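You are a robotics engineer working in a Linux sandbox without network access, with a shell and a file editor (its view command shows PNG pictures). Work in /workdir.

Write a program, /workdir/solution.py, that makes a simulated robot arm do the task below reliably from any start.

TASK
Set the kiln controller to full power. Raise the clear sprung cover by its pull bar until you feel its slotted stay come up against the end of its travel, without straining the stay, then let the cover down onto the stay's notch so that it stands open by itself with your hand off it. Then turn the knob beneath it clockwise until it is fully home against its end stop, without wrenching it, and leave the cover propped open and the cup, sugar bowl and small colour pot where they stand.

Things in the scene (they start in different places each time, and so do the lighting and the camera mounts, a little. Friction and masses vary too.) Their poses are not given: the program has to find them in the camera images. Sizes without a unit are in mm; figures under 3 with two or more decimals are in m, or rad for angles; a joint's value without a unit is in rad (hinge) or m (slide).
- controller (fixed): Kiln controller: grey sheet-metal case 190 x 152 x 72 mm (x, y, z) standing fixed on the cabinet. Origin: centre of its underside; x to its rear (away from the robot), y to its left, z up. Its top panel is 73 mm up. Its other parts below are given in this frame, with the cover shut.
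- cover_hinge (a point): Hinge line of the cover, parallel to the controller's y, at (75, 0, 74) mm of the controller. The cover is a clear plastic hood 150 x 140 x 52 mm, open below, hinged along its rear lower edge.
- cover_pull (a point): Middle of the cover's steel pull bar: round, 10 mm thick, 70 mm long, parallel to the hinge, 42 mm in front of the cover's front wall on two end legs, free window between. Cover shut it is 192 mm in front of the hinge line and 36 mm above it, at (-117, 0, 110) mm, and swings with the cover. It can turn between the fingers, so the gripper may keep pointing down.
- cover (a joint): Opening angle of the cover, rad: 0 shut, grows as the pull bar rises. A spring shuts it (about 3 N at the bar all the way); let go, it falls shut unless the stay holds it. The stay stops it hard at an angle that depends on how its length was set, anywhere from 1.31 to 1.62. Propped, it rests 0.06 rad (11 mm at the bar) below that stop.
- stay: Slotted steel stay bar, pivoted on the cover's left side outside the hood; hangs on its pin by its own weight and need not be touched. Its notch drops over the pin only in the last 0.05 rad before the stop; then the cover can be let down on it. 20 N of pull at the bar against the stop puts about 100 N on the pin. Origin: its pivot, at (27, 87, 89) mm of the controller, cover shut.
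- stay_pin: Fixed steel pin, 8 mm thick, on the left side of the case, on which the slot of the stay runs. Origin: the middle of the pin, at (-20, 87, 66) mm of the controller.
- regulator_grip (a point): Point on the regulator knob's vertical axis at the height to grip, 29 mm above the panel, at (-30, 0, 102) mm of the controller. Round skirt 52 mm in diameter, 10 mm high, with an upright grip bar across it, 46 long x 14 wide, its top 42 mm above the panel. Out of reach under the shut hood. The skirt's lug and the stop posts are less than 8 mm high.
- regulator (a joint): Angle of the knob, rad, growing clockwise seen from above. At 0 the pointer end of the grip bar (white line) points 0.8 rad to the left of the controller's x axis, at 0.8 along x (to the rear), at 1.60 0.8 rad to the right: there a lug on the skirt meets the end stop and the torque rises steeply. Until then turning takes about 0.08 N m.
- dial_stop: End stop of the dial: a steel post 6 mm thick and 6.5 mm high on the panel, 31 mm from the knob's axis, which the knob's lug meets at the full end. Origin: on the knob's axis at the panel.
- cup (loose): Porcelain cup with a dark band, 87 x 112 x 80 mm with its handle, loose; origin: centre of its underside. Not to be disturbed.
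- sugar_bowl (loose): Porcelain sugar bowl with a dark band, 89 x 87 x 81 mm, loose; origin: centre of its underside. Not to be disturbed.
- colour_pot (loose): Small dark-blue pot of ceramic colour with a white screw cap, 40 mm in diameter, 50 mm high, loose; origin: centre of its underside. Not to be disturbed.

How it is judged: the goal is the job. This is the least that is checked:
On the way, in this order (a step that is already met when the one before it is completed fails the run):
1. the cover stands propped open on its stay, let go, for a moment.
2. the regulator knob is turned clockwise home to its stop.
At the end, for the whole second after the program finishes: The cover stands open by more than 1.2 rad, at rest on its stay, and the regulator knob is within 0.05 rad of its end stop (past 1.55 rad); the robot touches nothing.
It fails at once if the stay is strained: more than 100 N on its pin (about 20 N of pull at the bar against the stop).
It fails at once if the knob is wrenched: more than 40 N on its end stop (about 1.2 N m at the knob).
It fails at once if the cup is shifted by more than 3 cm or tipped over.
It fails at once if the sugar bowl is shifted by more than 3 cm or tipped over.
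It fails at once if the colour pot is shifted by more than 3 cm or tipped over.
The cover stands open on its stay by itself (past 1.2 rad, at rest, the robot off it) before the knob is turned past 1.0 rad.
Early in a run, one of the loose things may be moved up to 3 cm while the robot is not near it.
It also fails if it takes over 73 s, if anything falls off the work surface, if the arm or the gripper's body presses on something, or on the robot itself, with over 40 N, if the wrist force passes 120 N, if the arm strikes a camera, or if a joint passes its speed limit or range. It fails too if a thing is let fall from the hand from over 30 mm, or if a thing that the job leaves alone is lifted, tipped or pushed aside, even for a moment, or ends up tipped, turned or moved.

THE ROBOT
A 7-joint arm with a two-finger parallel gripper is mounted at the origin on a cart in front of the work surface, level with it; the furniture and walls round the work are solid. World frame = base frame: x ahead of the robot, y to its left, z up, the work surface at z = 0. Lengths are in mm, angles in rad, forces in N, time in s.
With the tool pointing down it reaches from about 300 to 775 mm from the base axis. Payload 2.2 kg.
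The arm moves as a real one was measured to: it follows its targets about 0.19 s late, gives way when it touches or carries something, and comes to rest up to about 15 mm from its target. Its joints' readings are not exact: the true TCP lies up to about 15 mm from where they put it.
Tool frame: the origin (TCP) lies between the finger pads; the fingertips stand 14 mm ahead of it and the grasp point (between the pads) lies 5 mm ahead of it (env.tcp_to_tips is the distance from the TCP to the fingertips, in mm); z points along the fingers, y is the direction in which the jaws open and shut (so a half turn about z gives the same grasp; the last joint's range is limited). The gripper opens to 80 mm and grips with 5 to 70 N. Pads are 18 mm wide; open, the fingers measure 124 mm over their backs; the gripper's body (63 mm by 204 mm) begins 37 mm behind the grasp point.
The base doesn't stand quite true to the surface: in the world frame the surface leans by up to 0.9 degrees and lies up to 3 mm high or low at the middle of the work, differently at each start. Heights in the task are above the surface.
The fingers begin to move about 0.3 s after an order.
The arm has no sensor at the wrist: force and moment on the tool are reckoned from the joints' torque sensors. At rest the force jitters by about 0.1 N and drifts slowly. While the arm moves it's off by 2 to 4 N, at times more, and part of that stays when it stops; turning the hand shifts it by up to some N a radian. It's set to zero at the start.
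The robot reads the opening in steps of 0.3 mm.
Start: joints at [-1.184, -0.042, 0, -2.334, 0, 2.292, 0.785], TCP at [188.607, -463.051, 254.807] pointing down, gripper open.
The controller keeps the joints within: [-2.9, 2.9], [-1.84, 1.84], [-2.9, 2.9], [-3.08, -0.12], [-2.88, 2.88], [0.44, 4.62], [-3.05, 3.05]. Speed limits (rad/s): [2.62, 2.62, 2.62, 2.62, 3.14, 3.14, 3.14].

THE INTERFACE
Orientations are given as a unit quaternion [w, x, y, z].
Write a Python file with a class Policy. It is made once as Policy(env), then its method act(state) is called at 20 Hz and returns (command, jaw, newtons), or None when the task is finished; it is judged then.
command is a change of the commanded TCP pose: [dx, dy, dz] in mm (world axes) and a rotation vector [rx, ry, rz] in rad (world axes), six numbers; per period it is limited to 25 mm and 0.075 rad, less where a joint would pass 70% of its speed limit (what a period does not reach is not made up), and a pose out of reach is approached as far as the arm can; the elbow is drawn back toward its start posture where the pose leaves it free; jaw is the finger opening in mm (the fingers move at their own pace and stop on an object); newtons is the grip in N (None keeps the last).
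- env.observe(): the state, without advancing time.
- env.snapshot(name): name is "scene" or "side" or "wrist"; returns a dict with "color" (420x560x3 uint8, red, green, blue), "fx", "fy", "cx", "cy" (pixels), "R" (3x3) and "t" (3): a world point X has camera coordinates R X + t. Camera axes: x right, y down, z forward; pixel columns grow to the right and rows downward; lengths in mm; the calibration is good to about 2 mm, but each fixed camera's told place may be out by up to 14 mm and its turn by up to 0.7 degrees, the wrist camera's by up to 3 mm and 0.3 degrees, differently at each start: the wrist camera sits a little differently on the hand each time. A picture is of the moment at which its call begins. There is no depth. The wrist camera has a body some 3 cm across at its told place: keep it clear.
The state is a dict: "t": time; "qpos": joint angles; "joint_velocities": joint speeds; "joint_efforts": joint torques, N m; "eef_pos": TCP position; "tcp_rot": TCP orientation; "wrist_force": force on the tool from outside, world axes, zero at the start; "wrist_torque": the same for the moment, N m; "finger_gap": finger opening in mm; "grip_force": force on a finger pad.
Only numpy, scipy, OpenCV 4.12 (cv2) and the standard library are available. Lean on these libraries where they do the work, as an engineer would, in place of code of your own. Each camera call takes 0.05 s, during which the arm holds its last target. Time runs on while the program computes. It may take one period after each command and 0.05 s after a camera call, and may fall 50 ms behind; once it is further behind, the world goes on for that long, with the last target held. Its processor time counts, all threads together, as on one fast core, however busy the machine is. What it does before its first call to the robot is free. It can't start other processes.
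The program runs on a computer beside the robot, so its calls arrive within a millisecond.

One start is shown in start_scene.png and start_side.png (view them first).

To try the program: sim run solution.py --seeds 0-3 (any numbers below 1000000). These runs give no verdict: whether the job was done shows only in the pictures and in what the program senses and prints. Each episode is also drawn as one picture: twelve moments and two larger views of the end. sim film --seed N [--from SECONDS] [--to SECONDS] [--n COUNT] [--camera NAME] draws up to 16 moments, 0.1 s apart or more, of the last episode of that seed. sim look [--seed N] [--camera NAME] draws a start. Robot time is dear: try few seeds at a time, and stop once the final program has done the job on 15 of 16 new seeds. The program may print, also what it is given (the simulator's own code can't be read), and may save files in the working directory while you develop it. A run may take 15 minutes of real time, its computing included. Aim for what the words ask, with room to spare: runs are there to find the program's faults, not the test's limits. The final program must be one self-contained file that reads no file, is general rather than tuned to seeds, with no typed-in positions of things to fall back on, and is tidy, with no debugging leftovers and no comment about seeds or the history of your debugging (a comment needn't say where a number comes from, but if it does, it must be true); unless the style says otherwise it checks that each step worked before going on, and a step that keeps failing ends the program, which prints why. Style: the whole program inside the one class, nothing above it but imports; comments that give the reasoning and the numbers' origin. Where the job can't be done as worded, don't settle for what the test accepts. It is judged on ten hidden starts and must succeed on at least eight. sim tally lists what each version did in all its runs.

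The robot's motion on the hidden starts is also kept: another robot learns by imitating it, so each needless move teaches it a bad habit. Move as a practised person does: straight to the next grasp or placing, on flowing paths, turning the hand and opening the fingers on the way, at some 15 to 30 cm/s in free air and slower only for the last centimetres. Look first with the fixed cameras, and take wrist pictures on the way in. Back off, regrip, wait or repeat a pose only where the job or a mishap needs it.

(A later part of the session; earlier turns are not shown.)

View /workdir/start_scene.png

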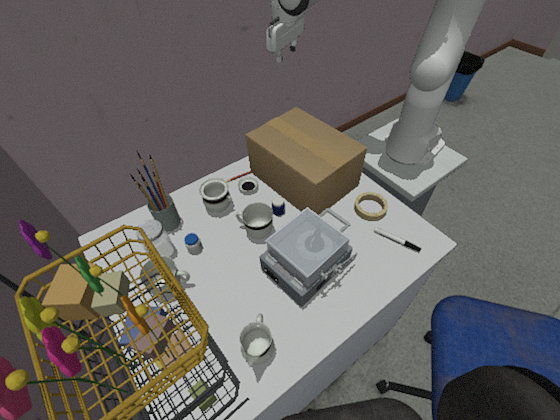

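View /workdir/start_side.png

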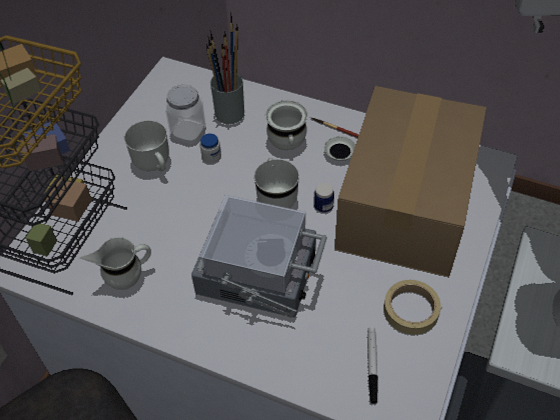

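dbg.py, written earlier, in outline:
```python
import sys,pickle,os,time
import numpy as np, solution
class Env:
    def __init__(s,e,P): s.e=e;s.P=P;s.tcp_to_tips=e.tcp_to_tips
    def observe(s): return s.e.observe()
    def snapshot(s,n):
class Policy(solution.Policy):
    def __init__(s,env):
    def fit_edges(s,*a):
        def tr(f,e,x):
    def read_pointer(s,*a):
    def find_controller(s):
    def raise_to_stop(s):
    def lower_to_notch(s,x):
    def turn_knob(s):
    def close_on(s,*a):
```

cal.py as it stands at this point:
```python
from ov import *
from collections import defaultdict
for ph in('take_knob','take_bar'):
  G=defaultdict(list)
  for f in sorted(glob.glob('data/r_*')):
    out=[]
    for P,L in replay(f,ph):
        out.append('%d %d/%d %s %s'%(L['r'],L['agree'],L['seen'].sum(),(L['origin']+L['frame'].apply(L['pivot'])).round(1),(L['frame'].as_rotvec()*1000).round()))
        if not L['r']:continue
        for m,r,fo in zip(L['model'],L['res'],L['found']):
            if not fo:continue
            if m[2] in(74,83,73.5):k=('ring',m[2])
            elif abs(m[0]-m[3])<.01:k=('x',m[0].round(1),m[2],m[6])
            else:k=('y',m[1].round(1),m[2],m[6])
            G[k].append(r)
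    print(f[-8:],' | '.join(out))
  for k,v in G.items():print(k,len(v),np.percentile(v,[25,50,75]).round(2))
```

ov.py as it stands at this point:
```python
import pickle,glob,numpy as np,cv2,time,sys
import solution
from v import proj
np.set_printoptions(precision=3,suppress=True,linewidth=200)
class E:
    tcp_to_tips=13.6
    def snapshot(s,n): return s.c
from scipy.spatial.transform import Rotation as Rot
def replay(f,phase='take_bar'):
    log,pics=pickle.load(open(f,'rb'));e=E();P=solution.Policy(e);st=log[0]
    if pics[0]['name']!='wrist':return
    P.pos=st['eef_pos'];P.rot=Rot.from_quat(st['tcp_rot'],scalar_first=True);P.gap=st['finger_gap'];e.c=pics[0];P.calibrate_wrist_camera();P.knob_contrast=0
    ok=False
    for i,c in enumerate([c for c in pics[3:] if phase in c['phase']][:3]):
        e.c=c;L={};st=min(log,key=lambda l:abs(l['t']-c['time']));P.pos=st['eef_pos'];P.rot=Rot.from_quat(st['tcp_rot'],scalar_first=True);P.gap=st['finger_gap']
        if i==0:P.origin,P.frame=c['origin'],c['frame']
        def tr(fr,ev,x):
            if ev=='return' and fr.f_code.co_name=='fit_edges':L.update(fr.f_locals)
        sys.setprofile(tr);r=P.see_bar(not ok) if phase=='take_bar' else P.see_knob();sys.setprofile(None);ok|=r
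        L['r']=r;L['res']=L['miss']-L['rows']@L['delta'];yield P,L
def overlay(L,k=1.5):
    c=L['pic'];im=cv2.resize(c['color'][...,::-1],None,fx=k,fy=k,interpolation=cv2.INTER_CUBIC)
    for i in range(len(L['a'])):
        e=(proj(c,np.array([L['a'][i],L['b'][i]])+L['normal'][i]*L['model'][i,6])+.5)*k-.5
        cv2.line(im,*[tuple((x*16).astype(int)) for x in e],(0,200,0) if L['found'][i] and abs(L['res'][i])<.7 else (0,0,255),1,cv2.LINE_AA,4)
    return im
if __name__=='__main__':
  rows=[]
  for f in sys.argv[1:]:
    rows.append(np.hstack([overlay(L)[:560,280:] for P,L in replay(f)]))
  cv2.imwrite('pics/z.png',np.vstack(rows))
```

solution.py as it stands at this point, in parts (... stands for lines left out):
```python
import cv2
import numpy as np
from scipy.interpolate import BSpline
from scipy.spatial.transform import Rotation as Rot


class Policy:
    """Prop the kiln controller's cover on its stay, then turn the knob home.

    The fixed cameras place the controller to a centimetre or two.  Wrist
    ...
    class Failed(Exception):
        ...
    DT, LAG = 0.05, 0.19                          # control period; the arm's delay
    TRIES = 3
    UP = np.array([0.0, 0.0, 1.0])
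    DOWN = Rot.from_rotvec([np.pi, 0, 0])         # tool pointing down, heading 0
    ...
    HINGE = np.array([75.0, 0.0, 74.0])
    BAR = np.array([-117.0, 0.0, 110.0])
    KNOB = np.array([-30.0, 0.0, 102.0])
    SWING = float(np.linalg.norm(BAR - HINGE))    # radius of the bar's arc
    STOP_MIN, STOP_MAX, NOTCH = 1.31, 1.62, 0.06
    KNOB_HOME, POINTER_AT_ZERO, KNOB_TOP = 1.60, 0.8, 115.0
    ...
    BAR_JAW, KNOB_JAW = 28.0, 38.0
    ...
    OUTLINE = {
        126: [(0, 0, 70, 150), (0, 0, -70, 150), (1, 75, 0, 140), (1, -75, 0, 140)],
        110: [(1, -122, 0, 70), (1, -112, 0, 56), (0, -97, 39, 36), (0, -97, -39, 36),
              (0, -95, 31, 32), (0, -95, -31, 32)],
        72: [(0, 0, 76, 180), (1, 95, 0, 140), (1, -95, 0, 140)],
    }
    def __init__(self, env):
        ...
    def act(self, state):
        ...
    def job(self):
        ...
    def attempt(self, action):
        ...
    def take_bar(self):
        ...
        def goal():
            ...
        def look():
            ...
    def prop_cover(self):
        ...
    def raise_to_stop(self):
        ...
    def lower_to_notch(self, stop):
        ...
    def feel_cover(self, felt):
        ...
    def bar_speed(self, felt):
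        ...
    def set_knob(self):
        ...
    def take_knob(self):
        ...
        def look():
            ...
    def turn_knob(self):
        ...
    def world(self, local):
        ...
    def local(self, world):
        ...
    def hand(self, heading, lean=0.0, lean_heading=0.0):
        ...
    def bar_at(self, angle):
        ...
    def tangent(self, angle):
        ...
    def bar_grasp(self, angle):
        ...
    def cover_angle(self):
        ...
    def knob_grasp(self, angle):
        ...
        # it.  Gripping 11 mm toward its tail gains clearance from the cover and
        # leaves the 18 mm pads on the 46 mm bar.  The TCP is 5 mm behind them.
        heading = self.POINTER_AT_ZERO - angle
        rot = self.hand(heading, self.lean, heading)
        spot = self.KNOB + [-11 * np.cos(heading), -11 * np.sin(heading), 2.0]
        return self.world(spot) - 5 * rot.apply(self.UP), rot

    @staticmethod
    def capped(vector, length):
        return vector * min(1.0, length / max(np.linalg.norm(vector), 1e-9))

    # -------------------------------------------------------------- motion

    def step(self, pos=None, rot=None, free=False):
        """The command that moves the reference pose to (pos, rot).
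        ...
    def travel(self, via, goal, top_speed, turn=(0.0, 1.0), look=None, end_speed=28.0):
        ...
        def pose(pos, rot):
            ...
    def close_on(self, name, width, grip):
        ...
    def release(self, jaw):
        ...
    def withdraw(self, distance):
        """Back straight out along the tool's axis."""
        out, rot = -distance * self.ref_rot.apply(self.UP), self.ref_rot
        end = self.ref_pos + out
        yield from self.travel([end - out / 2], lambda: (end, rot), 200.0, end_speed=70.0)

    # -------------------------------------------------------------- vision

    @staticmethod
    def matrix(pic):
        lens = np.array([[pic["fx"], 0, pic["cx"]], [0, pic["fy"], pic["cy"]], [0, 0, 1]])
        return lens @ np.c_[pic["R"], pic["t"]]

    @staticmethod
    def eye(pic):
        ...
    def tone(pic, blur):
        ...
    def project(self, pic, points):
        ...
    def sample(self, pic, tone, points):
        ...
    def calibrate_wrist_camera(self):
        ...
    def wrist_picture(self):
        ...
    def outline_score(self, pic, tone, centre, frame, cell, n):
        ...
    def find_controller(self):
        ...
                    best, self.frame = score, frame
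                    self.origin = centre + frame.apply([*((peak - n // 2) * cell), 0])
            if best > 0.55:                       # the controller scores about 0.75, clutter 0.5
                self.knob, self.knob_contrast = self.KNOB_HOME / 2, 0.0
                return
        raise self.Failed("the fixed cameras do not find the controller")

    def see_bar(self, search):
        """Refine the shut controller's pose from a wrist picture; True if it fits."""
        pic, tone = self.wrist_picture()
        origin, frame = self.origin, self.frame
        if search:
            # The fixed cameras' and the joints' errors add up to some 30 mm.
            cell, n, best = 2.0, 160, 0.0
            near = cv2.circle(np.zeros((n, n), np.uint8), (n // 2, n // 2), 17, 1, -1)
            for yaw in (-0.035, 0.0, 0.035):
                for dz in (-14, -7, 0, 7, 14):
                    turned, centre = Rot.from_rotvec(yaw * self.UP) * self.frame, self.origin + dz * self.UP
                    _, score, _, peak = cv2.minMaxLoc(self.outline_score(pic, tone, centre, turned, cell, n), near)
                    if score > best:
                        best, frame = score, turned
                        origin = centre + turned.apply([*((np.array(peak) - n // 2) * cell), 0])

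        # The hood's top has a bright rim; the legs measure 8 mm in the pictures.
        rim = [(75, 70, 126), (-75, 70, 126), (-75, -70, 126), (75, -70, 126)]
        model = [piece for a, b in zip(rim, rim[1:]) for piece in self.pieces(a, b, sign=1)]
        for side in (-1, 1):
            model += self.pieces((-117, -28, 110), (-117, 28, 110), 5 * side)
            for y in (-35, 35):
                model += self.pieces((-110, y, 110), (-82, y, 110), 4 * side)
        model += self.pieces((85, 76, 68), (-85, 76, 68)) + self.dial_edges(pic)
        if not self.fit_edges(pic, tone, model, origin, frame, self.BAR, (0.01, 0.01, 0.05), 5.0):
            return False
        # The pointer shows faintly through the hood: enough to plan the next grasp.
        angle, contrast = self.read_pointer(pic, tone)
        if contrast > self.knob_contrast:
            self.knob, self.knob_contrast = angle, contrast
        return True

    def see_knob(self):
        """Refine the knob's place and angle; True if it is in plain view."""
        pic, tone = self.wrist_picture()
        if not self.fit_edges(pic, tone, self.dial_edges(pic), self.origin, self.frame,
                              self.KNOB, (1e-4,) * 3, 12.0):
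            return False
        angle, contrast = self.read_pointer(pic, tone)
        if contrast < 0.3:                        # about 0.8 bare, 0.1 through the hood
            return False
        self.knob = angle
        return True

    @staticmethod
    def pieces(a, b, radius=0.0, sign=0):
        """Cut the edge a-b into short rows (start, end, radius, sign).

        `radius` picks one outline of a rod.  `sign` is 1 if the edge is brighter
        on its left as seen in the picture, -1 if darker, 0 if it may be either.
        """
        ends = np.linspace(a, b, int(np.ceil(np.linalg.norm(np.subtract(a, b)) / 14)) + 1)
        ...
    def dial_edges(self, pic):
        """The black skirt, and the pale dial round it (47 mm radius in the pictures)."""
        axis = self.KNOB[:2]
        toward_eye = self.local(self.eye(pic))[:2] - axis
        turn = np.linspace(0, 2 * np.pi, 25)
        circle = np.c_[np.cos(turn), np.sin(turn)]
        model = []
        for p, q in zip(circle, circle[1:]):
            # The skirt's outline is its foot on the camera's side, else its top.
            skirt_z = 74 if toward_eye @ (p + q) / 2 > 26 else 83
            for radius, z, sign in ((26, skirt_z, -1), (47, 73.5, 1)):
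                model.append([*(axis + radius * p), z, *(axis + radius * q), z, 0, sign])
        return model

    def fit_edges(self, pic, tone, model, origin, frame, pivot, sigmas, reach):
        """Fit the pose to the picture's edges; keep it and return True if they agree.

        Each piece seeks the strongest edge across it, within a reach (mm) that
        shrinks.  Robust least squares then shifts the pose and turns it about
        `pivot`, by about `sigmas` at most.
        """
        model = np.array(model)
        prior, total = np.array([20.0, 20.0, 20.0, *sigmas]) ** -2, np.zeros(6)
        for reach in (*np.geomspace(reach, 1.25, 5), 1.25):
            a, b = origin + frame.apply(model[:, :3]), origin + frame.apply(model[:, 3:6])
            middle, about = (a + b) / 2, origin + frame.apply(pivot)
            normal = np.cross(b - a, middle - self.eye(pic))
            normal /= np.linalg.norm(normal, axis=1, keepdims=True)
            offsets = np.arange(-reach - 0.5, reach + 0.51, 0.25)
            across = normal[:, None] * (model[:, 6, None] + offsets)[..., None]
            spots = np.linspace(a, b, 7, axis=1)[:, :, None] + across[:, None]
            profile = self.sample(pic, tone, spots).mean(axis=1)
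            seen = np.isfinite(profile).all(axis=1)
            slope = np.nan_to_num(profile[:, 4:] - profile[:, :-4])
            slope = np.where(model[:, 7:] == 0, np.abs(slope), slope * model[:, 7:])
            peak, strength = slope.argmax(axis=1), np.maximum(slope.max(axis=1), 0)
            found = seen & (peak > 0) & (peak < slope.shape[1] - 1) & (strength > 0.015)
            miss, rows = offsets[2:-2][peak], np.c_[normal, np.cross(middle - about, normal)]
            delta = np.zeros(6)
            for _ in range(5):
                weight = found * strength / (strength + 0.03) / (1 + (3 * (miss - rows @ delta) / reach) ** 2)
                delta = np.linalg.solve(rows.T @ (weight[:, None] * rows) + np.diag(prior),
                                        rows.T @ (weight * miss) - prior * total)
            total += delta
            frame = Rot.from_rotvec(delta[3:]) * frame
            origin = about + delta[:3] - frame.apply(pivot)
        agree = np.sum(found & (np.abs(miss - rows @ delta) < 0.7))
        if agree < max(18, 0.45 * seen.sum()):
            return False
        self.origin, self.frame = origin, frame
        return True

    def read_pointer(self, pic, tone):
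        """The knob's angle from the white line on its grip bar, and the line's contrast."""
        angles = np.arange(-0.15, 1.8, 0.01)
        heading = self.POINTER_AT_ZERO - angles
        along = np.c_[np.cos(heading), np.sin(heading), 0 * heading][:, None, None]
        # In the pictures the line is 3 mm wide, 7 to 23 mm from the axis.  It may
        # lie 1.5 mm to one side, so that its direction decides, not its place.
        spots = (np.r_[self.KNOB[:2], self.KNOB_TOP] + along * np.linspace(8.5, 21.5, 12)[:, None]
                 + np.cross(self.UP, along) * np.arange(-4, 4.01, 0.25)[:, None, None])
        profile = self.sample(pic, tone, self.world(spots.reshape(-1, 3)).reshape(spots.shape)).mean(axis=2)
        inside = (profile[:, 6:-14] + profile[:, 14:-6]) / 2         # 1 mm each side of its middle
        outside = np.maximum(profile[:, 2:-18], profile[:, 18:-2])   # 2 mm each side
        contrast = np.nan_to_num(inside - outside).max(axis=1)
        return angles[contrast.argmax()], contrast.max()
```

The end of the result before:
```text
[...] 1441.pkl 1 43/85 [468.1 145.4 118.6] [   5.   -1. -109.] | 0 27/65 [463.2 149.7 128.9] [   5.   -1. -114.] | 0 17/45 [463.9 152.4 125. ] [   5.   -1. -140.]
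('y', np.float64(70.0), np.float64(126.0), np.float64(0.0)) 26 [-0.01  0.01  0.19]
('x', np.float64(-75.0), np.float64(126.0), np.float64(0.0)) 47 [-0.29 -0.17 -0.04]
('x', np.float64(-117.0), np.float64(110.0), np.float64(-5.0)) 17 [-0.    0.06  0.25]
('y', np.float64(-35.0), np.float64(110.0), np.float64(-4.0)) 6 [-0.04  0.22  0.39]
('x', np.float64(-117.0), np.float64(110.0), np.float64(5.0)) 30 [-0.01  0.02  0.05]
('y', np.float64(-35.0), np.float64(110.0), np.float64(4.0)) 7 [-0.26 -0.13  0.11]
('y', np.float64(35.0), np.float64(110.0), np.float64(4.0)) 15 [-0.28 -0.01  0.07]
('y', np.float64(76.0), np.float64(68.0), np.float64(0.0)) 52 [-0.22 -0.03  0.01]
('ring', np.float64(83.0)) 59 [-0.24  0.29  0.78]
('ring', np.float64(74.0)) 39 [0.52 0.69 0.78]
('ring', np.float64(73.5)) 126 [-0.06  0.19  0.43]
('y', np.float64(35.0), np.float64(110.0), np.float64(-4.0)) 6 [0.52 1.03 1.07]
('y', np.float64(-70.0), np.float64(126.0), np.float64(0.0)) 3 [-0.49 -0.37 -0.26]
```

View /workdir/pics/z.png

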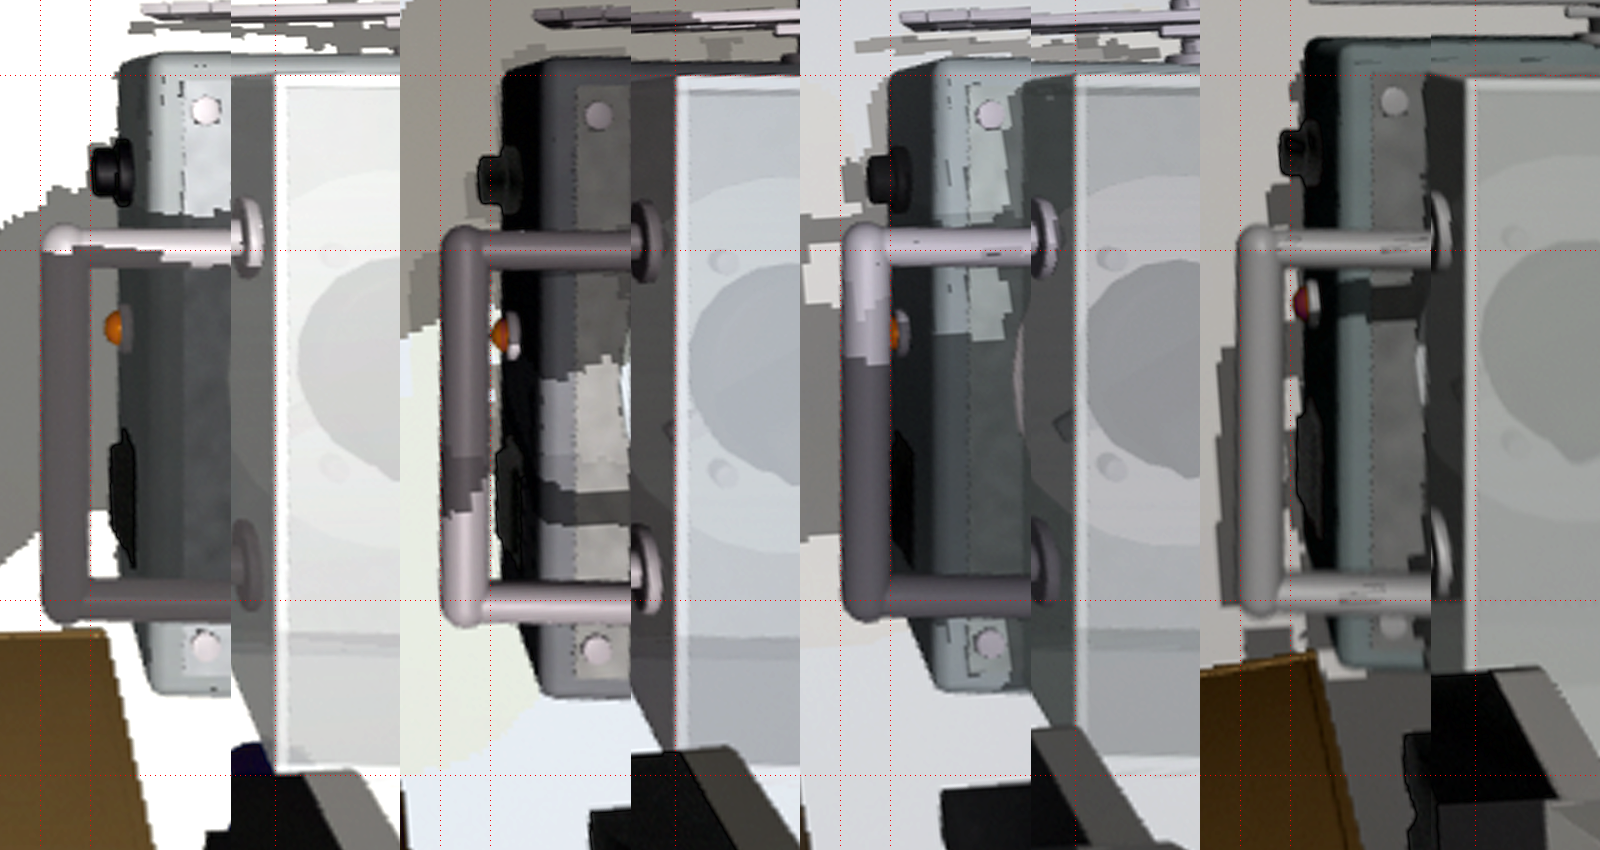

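```bash
cd /workdir; cat > short.py <<'E'
import sys;sys.path.insert(0,'/workdir')
import dbg
class Policy(dbg.Policy):
    def see_bar(s,search):
        if sum('take_bar' in c['phase'] for c in s.pics)==2:
            s.env.snapshot('wrist');s.TRIES=0;s.end=True;return True
        return super().see_bar(search)
    def act(s,st):
        if getattr(s,'end',0): s.steps=(x for x in ())
        return super().act(st)
E
sim run short.py --seeds 6-15 | grep -E "ran|fit|mount|rror"
python3 - <<'E'
from ov import *
for f in sorted(glob.glob('data/r_*'))[1:5]:
  for P,L in list(replay(f,'take_knob'))[:2]:
    c=L['pic'];k=10;o=L['origin'];F=L['frame'];g=cv2.cvtColor(c['color'],cv2.COLOR_RGB2GRAY).astype(np.float32);r=[]
    for sg in(1,-1):
        X,Y=np.meshgrid(np.arange(-80,-45,1.),sg*np.arange(71,82,.1))
        pr=P.sample(c,g,o+F.apply(np.c_[X.ravel(),Y.ravel(),0*X.ravel()+69]).reshape(*X.shape,3)).mean(1)
        d=np.abs(pr[6:]-pr[:-6]);r.append(71.3+.1*np.nan_to_num(d).argmax())
    print(f[-8:],np.round(r,1),round(sum(r),1),P.local(P.eye(c)).round())
E
```

```text
seed 6: ran (5.18 s, 0.13 s of it while the program computed)
     mount -0.0 coarse [475. 146. 110.] -0.0
     fit 3.43 True 57 88 [481.6 138.2 121.5] [-0.004 -0.008 -0.017] ptr 0.39 0.10
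     fit 3.58 True 52 77 [481.  139.5 121.5] [-0.004 -0.011 -0.015] ptr 0.37 0.11
seed 7: ran (5.18 s, 0.17 s of it while the program computed)
     mount -1.8 coarse [468. 195. 110.] -0.06
     fit 3.48 True 41 87 [485.9 176.1 116.9] [ 0.    -0.006 -0.057] ptr 0.50 0.06
     fit 3.62 True 39 74 [485.2 177.4 117. ] [-0.001 -0.011 -0.059] ptr 0.50 0.07
seed 8: ran (5.35 s, 0.15 s of it while the program computed)
     mount -2.1 coarse [463. 158. 110.] 0.12
     fit 3.60 True 53 89 [472.7 163.5 117.3] [-0.001 -0.007  0.095] ptr 0.25 0.06
     fit 3.75 True 54 80 [471.6 162.8 116.2] [-0.005 -0.014  0.115] ptr 0.29 0.06
seed 9: ran (5.33 s, 0.17 s of it while the program computed)
     mount 0.2 coarse [479. 142. 110.] 0.12
     fit 3.62 True 51 82 [498.4 121.6 118.4] [ 0.001 -0.005  0.118] ptr 0.48 0.06
     fit 3.77 True 41 67 [498.4 121.4 115.4] [-0.004 -0.01   0.113] ptr 0.48 0.07
seed 10: ran (5.11 s, 0.11 s of it while the program computed)
     mount -3.0 coarse [490. 159. 110.] -0.06
     fit 3.41 True 55 84 [502.3 137.  119.6] [ 0.003 -0.005 -0.083] ptr 0.19 0.09
     fit 3.51 True 48 75 [502.4 137.3 117. ] [-0.001 -0.01  -0.087] ptr 0.20 0.10
seed 11: ran (5.08 s, 0.13 s of it while the program computed)
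     mount -0.4 coarse [454. 167. 110.] -0.12
     fit 3.33 False 28 93 [453.9 167.2 110. ] [-0.   -0.   -0.12]
     fit 3.53 False 33 77 [453.9 167.2 110. ] [-0.   -0.   -0.12]
seed 12: ran (5.16 s, 0.16 s of it while the program computed)
     mount -1.1 coarse [454. 197. 110.] -0.06
     fit 3.46 True 44 88 [465.4 185.1 118.4] [-0.005 -0.007 -0.082] ptr 0.25 0.08
     fit 3.61 True 40 75 [464.9 186.3 119.1] [-0.007 -0.015 -0.078] ptr 0.23 0.08
seed 13: ran (5.23 s, 0.17 s of it while the program computed)
     mount 0.5 coarse [477. 180. 110.] -0.0
     fit 3.52 True 55 85 [498.6 174.1 119.3] [ 0.001 -0.008 -0.058] ptr 0.51 0.08
     fit 3.67 True 47 69 [497.8 175.1 118.8] [-0.001 -0.015 -0.056] ptr 1.43 0.01
seed 14: ran (5.34 s, 0.14 s of it while the program computed)
     mount -0.3 coarse [490. 134. 110.] 0.18
     fit 3.64 True 46 88 [495.3 120.4 117. ] [-0.006 -0.007  0.137] ptr 0.35 0.07
     fit 3.79 True 44 71 [494.7 122.4 119.3] [-0.008 -0.009  0.137] ptr 0.32 0.07
seed 15: ran (5.16 s, 0.16 s of it while the program computed)
     mount -3.6 coarse [471. 195. 110.] -0.12
     fit 3.41 False 35 89 [471.4 195.3 110. ] [-0.   -0.   -0.12]
     fit 3.61 False 25 69 [471.4 195.3 110. ] [-0.   -0.   -0.12]
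1442.pkl [76.  75.9] 151.9 [-63.  -8. 336.]
1442.pkl [76.  75.7] 151.7 [-48.  -1. 291.]
1443.pkl [76.4 75.7] 152.1 [-59.  -6. 339.]
1443.pkl [76.4 75.7] 152.1 [-47.  -2. 296.]
1444.pkl [76.6 76.4] 153.0 [-25.  13. 335.]
1444.pkl [76.5 76.1] 152.6 [-17.  14. 288.]
1441.pkl [76.3 76. ] 152.3 [-27.   8. 333.]
1441.pkl [76.3 75.8] 152.1 [-18.   8. 289.]
```

```bash
cd /workdir; python3 - <<'E'
s=open('solution.py').read()
a=s.index("    def see_bar(");b=s.index("    @staticmethod\n    def pieces")
s=s[:a]+'''    def see_bar(self, search):
        """Refine the shut controller's pose from a wrist picture; True if it fits."""
        pic, tone = self.wrist_picture()
        origin, frame = self.origin, self.frame
        if search:
            # The fixed cameras' and the joints' errors add up to some 40 mm.
            cell, n, best = 2.0, 160, 0.0
            near = cv2.circle(np.zeros((n, n), np.uint8), (n // 2, n // 2), 22, 1, -1)
            for yaw in (-0.04, 0.0, 0.04):
                for dz in (-16, -8, 0, 8, 16):
                    turned, centre = Rot.from_rotvec(yaw * self.UP) * self.frame, self.origin + dz * self.UP
                    _, score, _, peak = cv2.minMaxLoc(self.outline_score(pic, tone, centre, turned, cell, n), near)
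                    if score > best:
                        best, frame = score, turned
                        origin = centre + turned.apply([*((np.array(peak) - n // 2) * cell), 0])

        # The hood's top has a bright rim; the legs measure 8 mm in the pictures.
        rim = [(75, 70, 126), (-75, 70, 126), (-75, -70, 126), (75, -70, 126)]
        model = [piece for a, b in zip(rim, rim[1:]) for piece in self.pieces(a, b, sign=1)]
        for side in (-1, 1):
            model += self.pieces((-117, -28, 110), (-117, 28, 110), 5 * side)
            for y in (-35, 35):
                model += self.pieces((-110, y, 110), (-82, y, 110), 4 * side)
        model += self.pieces((85, 76, 68), (-85, 76, 68)) + self.dial_edges(pic)
        # The first picture shows the most, so later ones only adjust its pose.
        span = (6, 6, 12, 0.04) if search else (3, 3, 2, 0.005)
        if not self.fit_edges(pic, tone, model, origin, frame, self.BAR, span, 0.01 if search else 0.003):
            return False
        # The pointer shows faintly through the hood: enough to plan the next grasp.
        angle, contrast = self.read_pointer(pic, tone)
        if contrast > self.knob_contrast:
            self.knob, self.knob_contrast = angle, contrast
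        return True

    def see_knob(self, search=True):
        """Refine the knob's place and angle; True if it is in plain view."""
        pic, tone = self.wrist_picture()
        span = (12, 12, 10, 1e-4) if search else (3, 3, 2, 1e-4)
        if not self.fit_edges(pic, tone, self.dial_edges(pic), self.origin, self.frame, self.KNOB, span, 1e-4):
            return False
        angle, contrast = self.read_pointer(pic, tone)
        if contrast < 0.3:                        # about 0.8 bare, 0.1 through the hood
            return False
        self.knob = angle
        return True

'''+s[b:]
a=s.index("    def fit_edges(");b=s.index("    def read_pointer")
s=s[:a]+'''    def fit_edges(self, pic, tone, model, origin, frame, pivot, span, tilt):
        """Fit the pose to the picture's edges; keep it and return True if they agree.

        Shadows give stronger edges than the hood does, so first the shift and yaw
        that bring the most pieces onto edges are picked from a grid of +-`span`
        (x, y, z, yaw).  Robust least squares then polishes the pose, turning it
        about `pivot` and letting it lean by about `tilt`.
        """
        model, grain = np.array(model), 0.25
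        grid = np.stack(np.meshgrid(*(np.linspace(-s, s, k) for s, k in zip(span, (13, 13, 9, 5)))), -1)
        grid = np.insert(grid.reshape(-1, 4), [3, 3], 0.0, axis=1)
        prior = np.array([span[0], span[1], span[2] / 2, tilt, tilt, span[3] / 2]) ** -2.0
        total = np.zeros(6)
        for stage, reach in enumerate((1.5 * span[0] + 2, 2.0, 1.5, 1.25)):
            a, b = origin + frame.apply(model[:, :3]), origin + frame.apply(model[:, 3:6])
            middle, about = (a + b) / 2, origin + frame.apply(pivot)
            normal = np.cross(b - a, middle - self.eye(pic))
            normal /= np.linalg.norm(normal, axis=1, keepdims=True)
            rows = np.c_[normal, np.cross(middle - about, normal)]

            # The brightness profile across each piece, and the edges in it.
            offsets = np.arange(-reach - 0.5, reach + 0.51, grain)
            across = normal[:, None] * (model[:, 6, None] + offsets)[..., None]
            profile = self.sample(pic, tone, np.linspace(a, b, 7, axis=1)[:, :, None] + across[:, None]).mean(axis=1)
            slope = np.nan_to_num(profile[:, 4:] - profile[:, :-4])
            slope = np.where(model[:, 7:] == 0, np.abs(slope), slope * model[:, 7:]).clip(0)
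            strength = slope / (slope + 0.015)

            if stage == 0:
                peaks = strength * (slope >= cv2.dilate(slope, np.ones((1, 7), np.uint8)))
                peaks[:, [0, -1]] = 0
                nearness = cv2.GaussianBlur(peaks, (0, 1), sigmaX=span[0] / 10 / grain + 1, borderType=cv2.BORDER_CONSTANT)
                index = np.rint((grid @ rows.T + reach) / grain).astype(int).clip(0, slope.shape[1] - 1)
                delta = grid[nearness[np.arange(len(model)), index].sum(axis=1).argmax()]
            else:
                peak = slope.argmax(axis=1)
                miss = offsets[2:-2][peak]
                found = (peak > 0) & (peak < slope.shape[1] - 1) & (strength.max(axis=1) > 0.3)
                delta = np.zeros(6)
                for _ in range(5):
                    weight = found * strength.max(axis=1) / (1 + (2 * (miss - rows @ delta) / reach) ** 2)
                    delta = np.linalg.solve(rows.T @ (weight[:, None] * rows) + np.diag(prior),
                                            rows.T @ (weight * miss) - prior * total)
            total += delta
            frame = Rot.from_rotvec(delta[3:]) * frame
            origin = about + delta[:3] - frame.apply(pivot)
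        seen = np.isfinite(profile).all(axis=1)
        agree = np.sum(found & (np.abs(miss - rows @ delta) < 0.7))
        if agree < max(18, 0.45 * seen.sum()):
            return False
        self.origin, self.frame = origin, frame
        return True

'''+s[b:]
s=s.replace("(26, skirt_z, -1)","(25.7, skirt_z, -1)")
s=s.replace("cv2.GaussianBlur(peaks, (0, 1), sigmaX=span[0] / 10 / grain + 1, borderType=cv2.BORDER_CONSTANT)","gaussian_filter1d(peaks, span[0] / 10 / grain + 1, mode=\"constant\")")
s=s.replace("from scipy.spatial","from scipy.ndimage import gaussian_filter1d\nfrom scipy.spatial")
open('solution.py','w').write(s)
s=open('ov.py').read()
s=s.replace("P.see_knob()","P.see_knob(not ok)")
open('ov.py','w').write(s)
E
python3 cal.py
```

```text
1282.pkl 
1442.pkl 1 39/48 [543.2 131.3 105.3] [-3. -7. 52.] | 1 40/48 [542.7 132.  105.3] [-3. -7. 52.] | 1 32/41 [542.6 132.4 105.3] [-3. -7. 52.]
1443.pkl 1 43/48 [583.1 169.6 107.8] [  4. -16. -43.] | 1 44/48 [582.4 170.4 107.7] [  4. -16. -43.] | 1 33/40 [581.9 171.  107.5] [  4. -16. -43.]
1444.pkl 1 46/48 [589.8 153.  107.1] [  -7.  -20. -105.] | 1 42/48 [588.8 154.1 107. ] [  -7.  -20. -105.] | 1 40/42 [588.3 154.7 106.6] [  -7.  -20. -105.]
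1441.pkl 1 46/48 [552.3 138.8 106.3] [   1.  -16. -106.] | 1 46/48 [551.3 139.9 106. ] [   1.  -16. -106.] | 1 39/41 [550.5 140.9 105.6] [   1.  -16. -106.]
1608.pkl 
1611.pkl 
1615.pkl 
1612.pkl 
1641.pkl 
1644.pkl 
1652.pkl 
1660.pkl 
1673.pkl 
1681.pkl 
('ring', np.float64(83.0)) 262 [0.23 0.46 0.53]
('ring', np.float64(73.5)) 262 [-0.25 -0.08  0.  ]
('ring', np.float64(74.0)) 8 [-0.22 -0.02  0.01]
1282.pkl 
1442.pkl 1 52/91 [456.4 124.3 111.8] [ -2. -11.  49.] | 1 44/74 [455.9 126.  112.4] [ -2. -13.  49.] | 1 32/61 [455.4 126.7 113. ] [ -2. -15.  50.]
1443.pkl 1 57/88 [495.2 170.9 114.1] [  1. -18. -50.] | 1 56/79 [494.3 172.  114.3] [  1. -20. -49.] | 1 42/64 [493.3 173.  114.3] [  1. -20. -49.]
1444.pkl 1 68/86 [502.5 160.3 116.7] [  -5.  -12. -108.] | 1 52/70 [501.9 161.5 116.6] [  -5.  -13. -108.] | 1 42/58 [501.1 162.6 116.3] [  -5.  -14. -107.]
1441.pkl 1 53/85 [468.7 144.5 115.6] [  -1.   -7. -114.] | 1 35/65 [467.7 145.6 115.8] [  -1.   -7. -114.] | 1 25/47 [465.7 146.7 115.8] [  -1.   -8. -113.]
1608.pkl 1 63/88 [481.9 138.2 120.4] [ -5. -12. -18.] | 1 59/77 [481.3 139.5 120.7] [ -5. -13. -17.] | 1 40/59 [480.4 140.7 120.5] [ -5. -13. -17.]
1611.pkl 1 52/87 [486.4 177.8 119.5] [  2. -11. -80.] | 1 38/71 [485.2 179.1 119.6] [  2. -11. -80.] | 1 31/54 [484.5 179.8 119.4] [  2. -11. -80.]
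1615.pkl 1 52/82 [498.3 121.6 118.5] [ -1.  -4. 117.] | 1 39/67 [497.6 121.8 117.9] [ -2.  -4. 117.] | 1 28/53 [497.2 122.3 117.4] [ -2.  -4. 117.]
1612.pkl 1 57/89 [472.7 162.6 115.5] [ -6. -16. 107.] | 1 63/81 [471.7 163.4 115.5] [ -6. -18. 107.] | 1 44/65 [470.7 164.5 115.1] [ -6. -18. 107.]
1641.pkl 1 59/84 [503.  137.1 116.3] [ -1. -13. -97.] | 1 54/73 [502.6 137.7 116.2] [ -1. -14. -96.] | 1 35/55 [501.6 138.6 116. ] [ -2. -14. -96.]
1644.pkl 1 50/93 [461.8 161.7 108.8] [  -5.   -3. -130.] | 1 46/77 [462.1 161.3 109.1] [  -6.   -3. -131.] | 1 32/60 [460.9 162.  109.4] [  -6.   -4. -131.]
1652.pkl 1 58/88 [467.4 184.9 118.3] [ -7.  -3. -83.] | 1 44/75 [466.7 186.4 118.7] [ -7.  -4. -83.] | 1 34/60 [465.1 187.4 118.7] [ -7.  -4. -83.]
1660.pkl 1 60/85 [498.7 173.9 119. ] [  0. -12. -54.] | 1 48/69 [497.8 174.9 119. ] [ -0. -14. -54.] | 1 40/54 [497.1 175.8 118.5] [ -1. -14. -54.]
1673.pkl 1 72/88 [495.7 120.4 115.7] [ -9. -18. 139.] | 1 58/71 [495.  121.9 116. ] [ -9. -19. 140.] | 1 44/62 [494.4 122.6 115.8] [-10. -19. 140.]
1681.pkl 0 34/89 [490.3 180.1 113.3] [  -5.   -5. -119.] | 1 33/68 [489.2 181.3 111.8] [  -0.  -10. -135.] | 0 22/52 [488.6 181.7 111.6] [  -1.  -11. -135.]
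('y', np.float64(70.0), np.float64(126.0), np.float64(0.0)) 122 [-0.22 -0.04  0.05]
('x', np.float64(-75.0), np.float64(126.0), np.float64(0.0)) 184 [-0.5  -0.27 -0.2 ]
('y', np.float64(-70.0), np.float64(126.0), np.float64(0.0)) 38 [-0.32  0.    0.32]
('x', np.float64(-117.0), np.float64(110.0), np.float64(-5.0)) 99 [-0.14  0.13  0.27]
('y', np.float64(-35.0), np.float64(110.0), np.float64(-4.0)) 18 [0.24 0.45 0.68]
('x', np.float64(-117.0), np.float64(110.0), np.float64(5.0)) 112 [0.02 0.19 0.3 ]
('y', np.float64(-35.0), np.float64(110.0), np.float64(4.0)) 26 [-0.74 -0.15  0.15]
('y', np.float64(35.0), np.float64(110.0), np.float64(4.0)) 78 [-0.38 -0.15  0.22]
('y', np.float64(76.0), np.float64(68.0), np.float64(0.0)) 230 [-0.25 -0.02  0.14]
('ring', np.float64(83.0)) 245 [-0.01  0.45  0.71]
('ring', np.float64(73.5)) 723 [-0.25 -0.    0.23]
('ring', np.float64(74.0)) 332 [0.2  0.48 0.7 ]
('y', np.float64(35.0), np.float64(110.0), np.float64(-4.0)) 49 [0.44 0.72 0.96]
```

```bash
cd /workdir; python3 ov.py data/r_*_1681.pkl data/r_*_1644.pkl data/r_*_1611.pkl
```

View /workdir/pics/z.png

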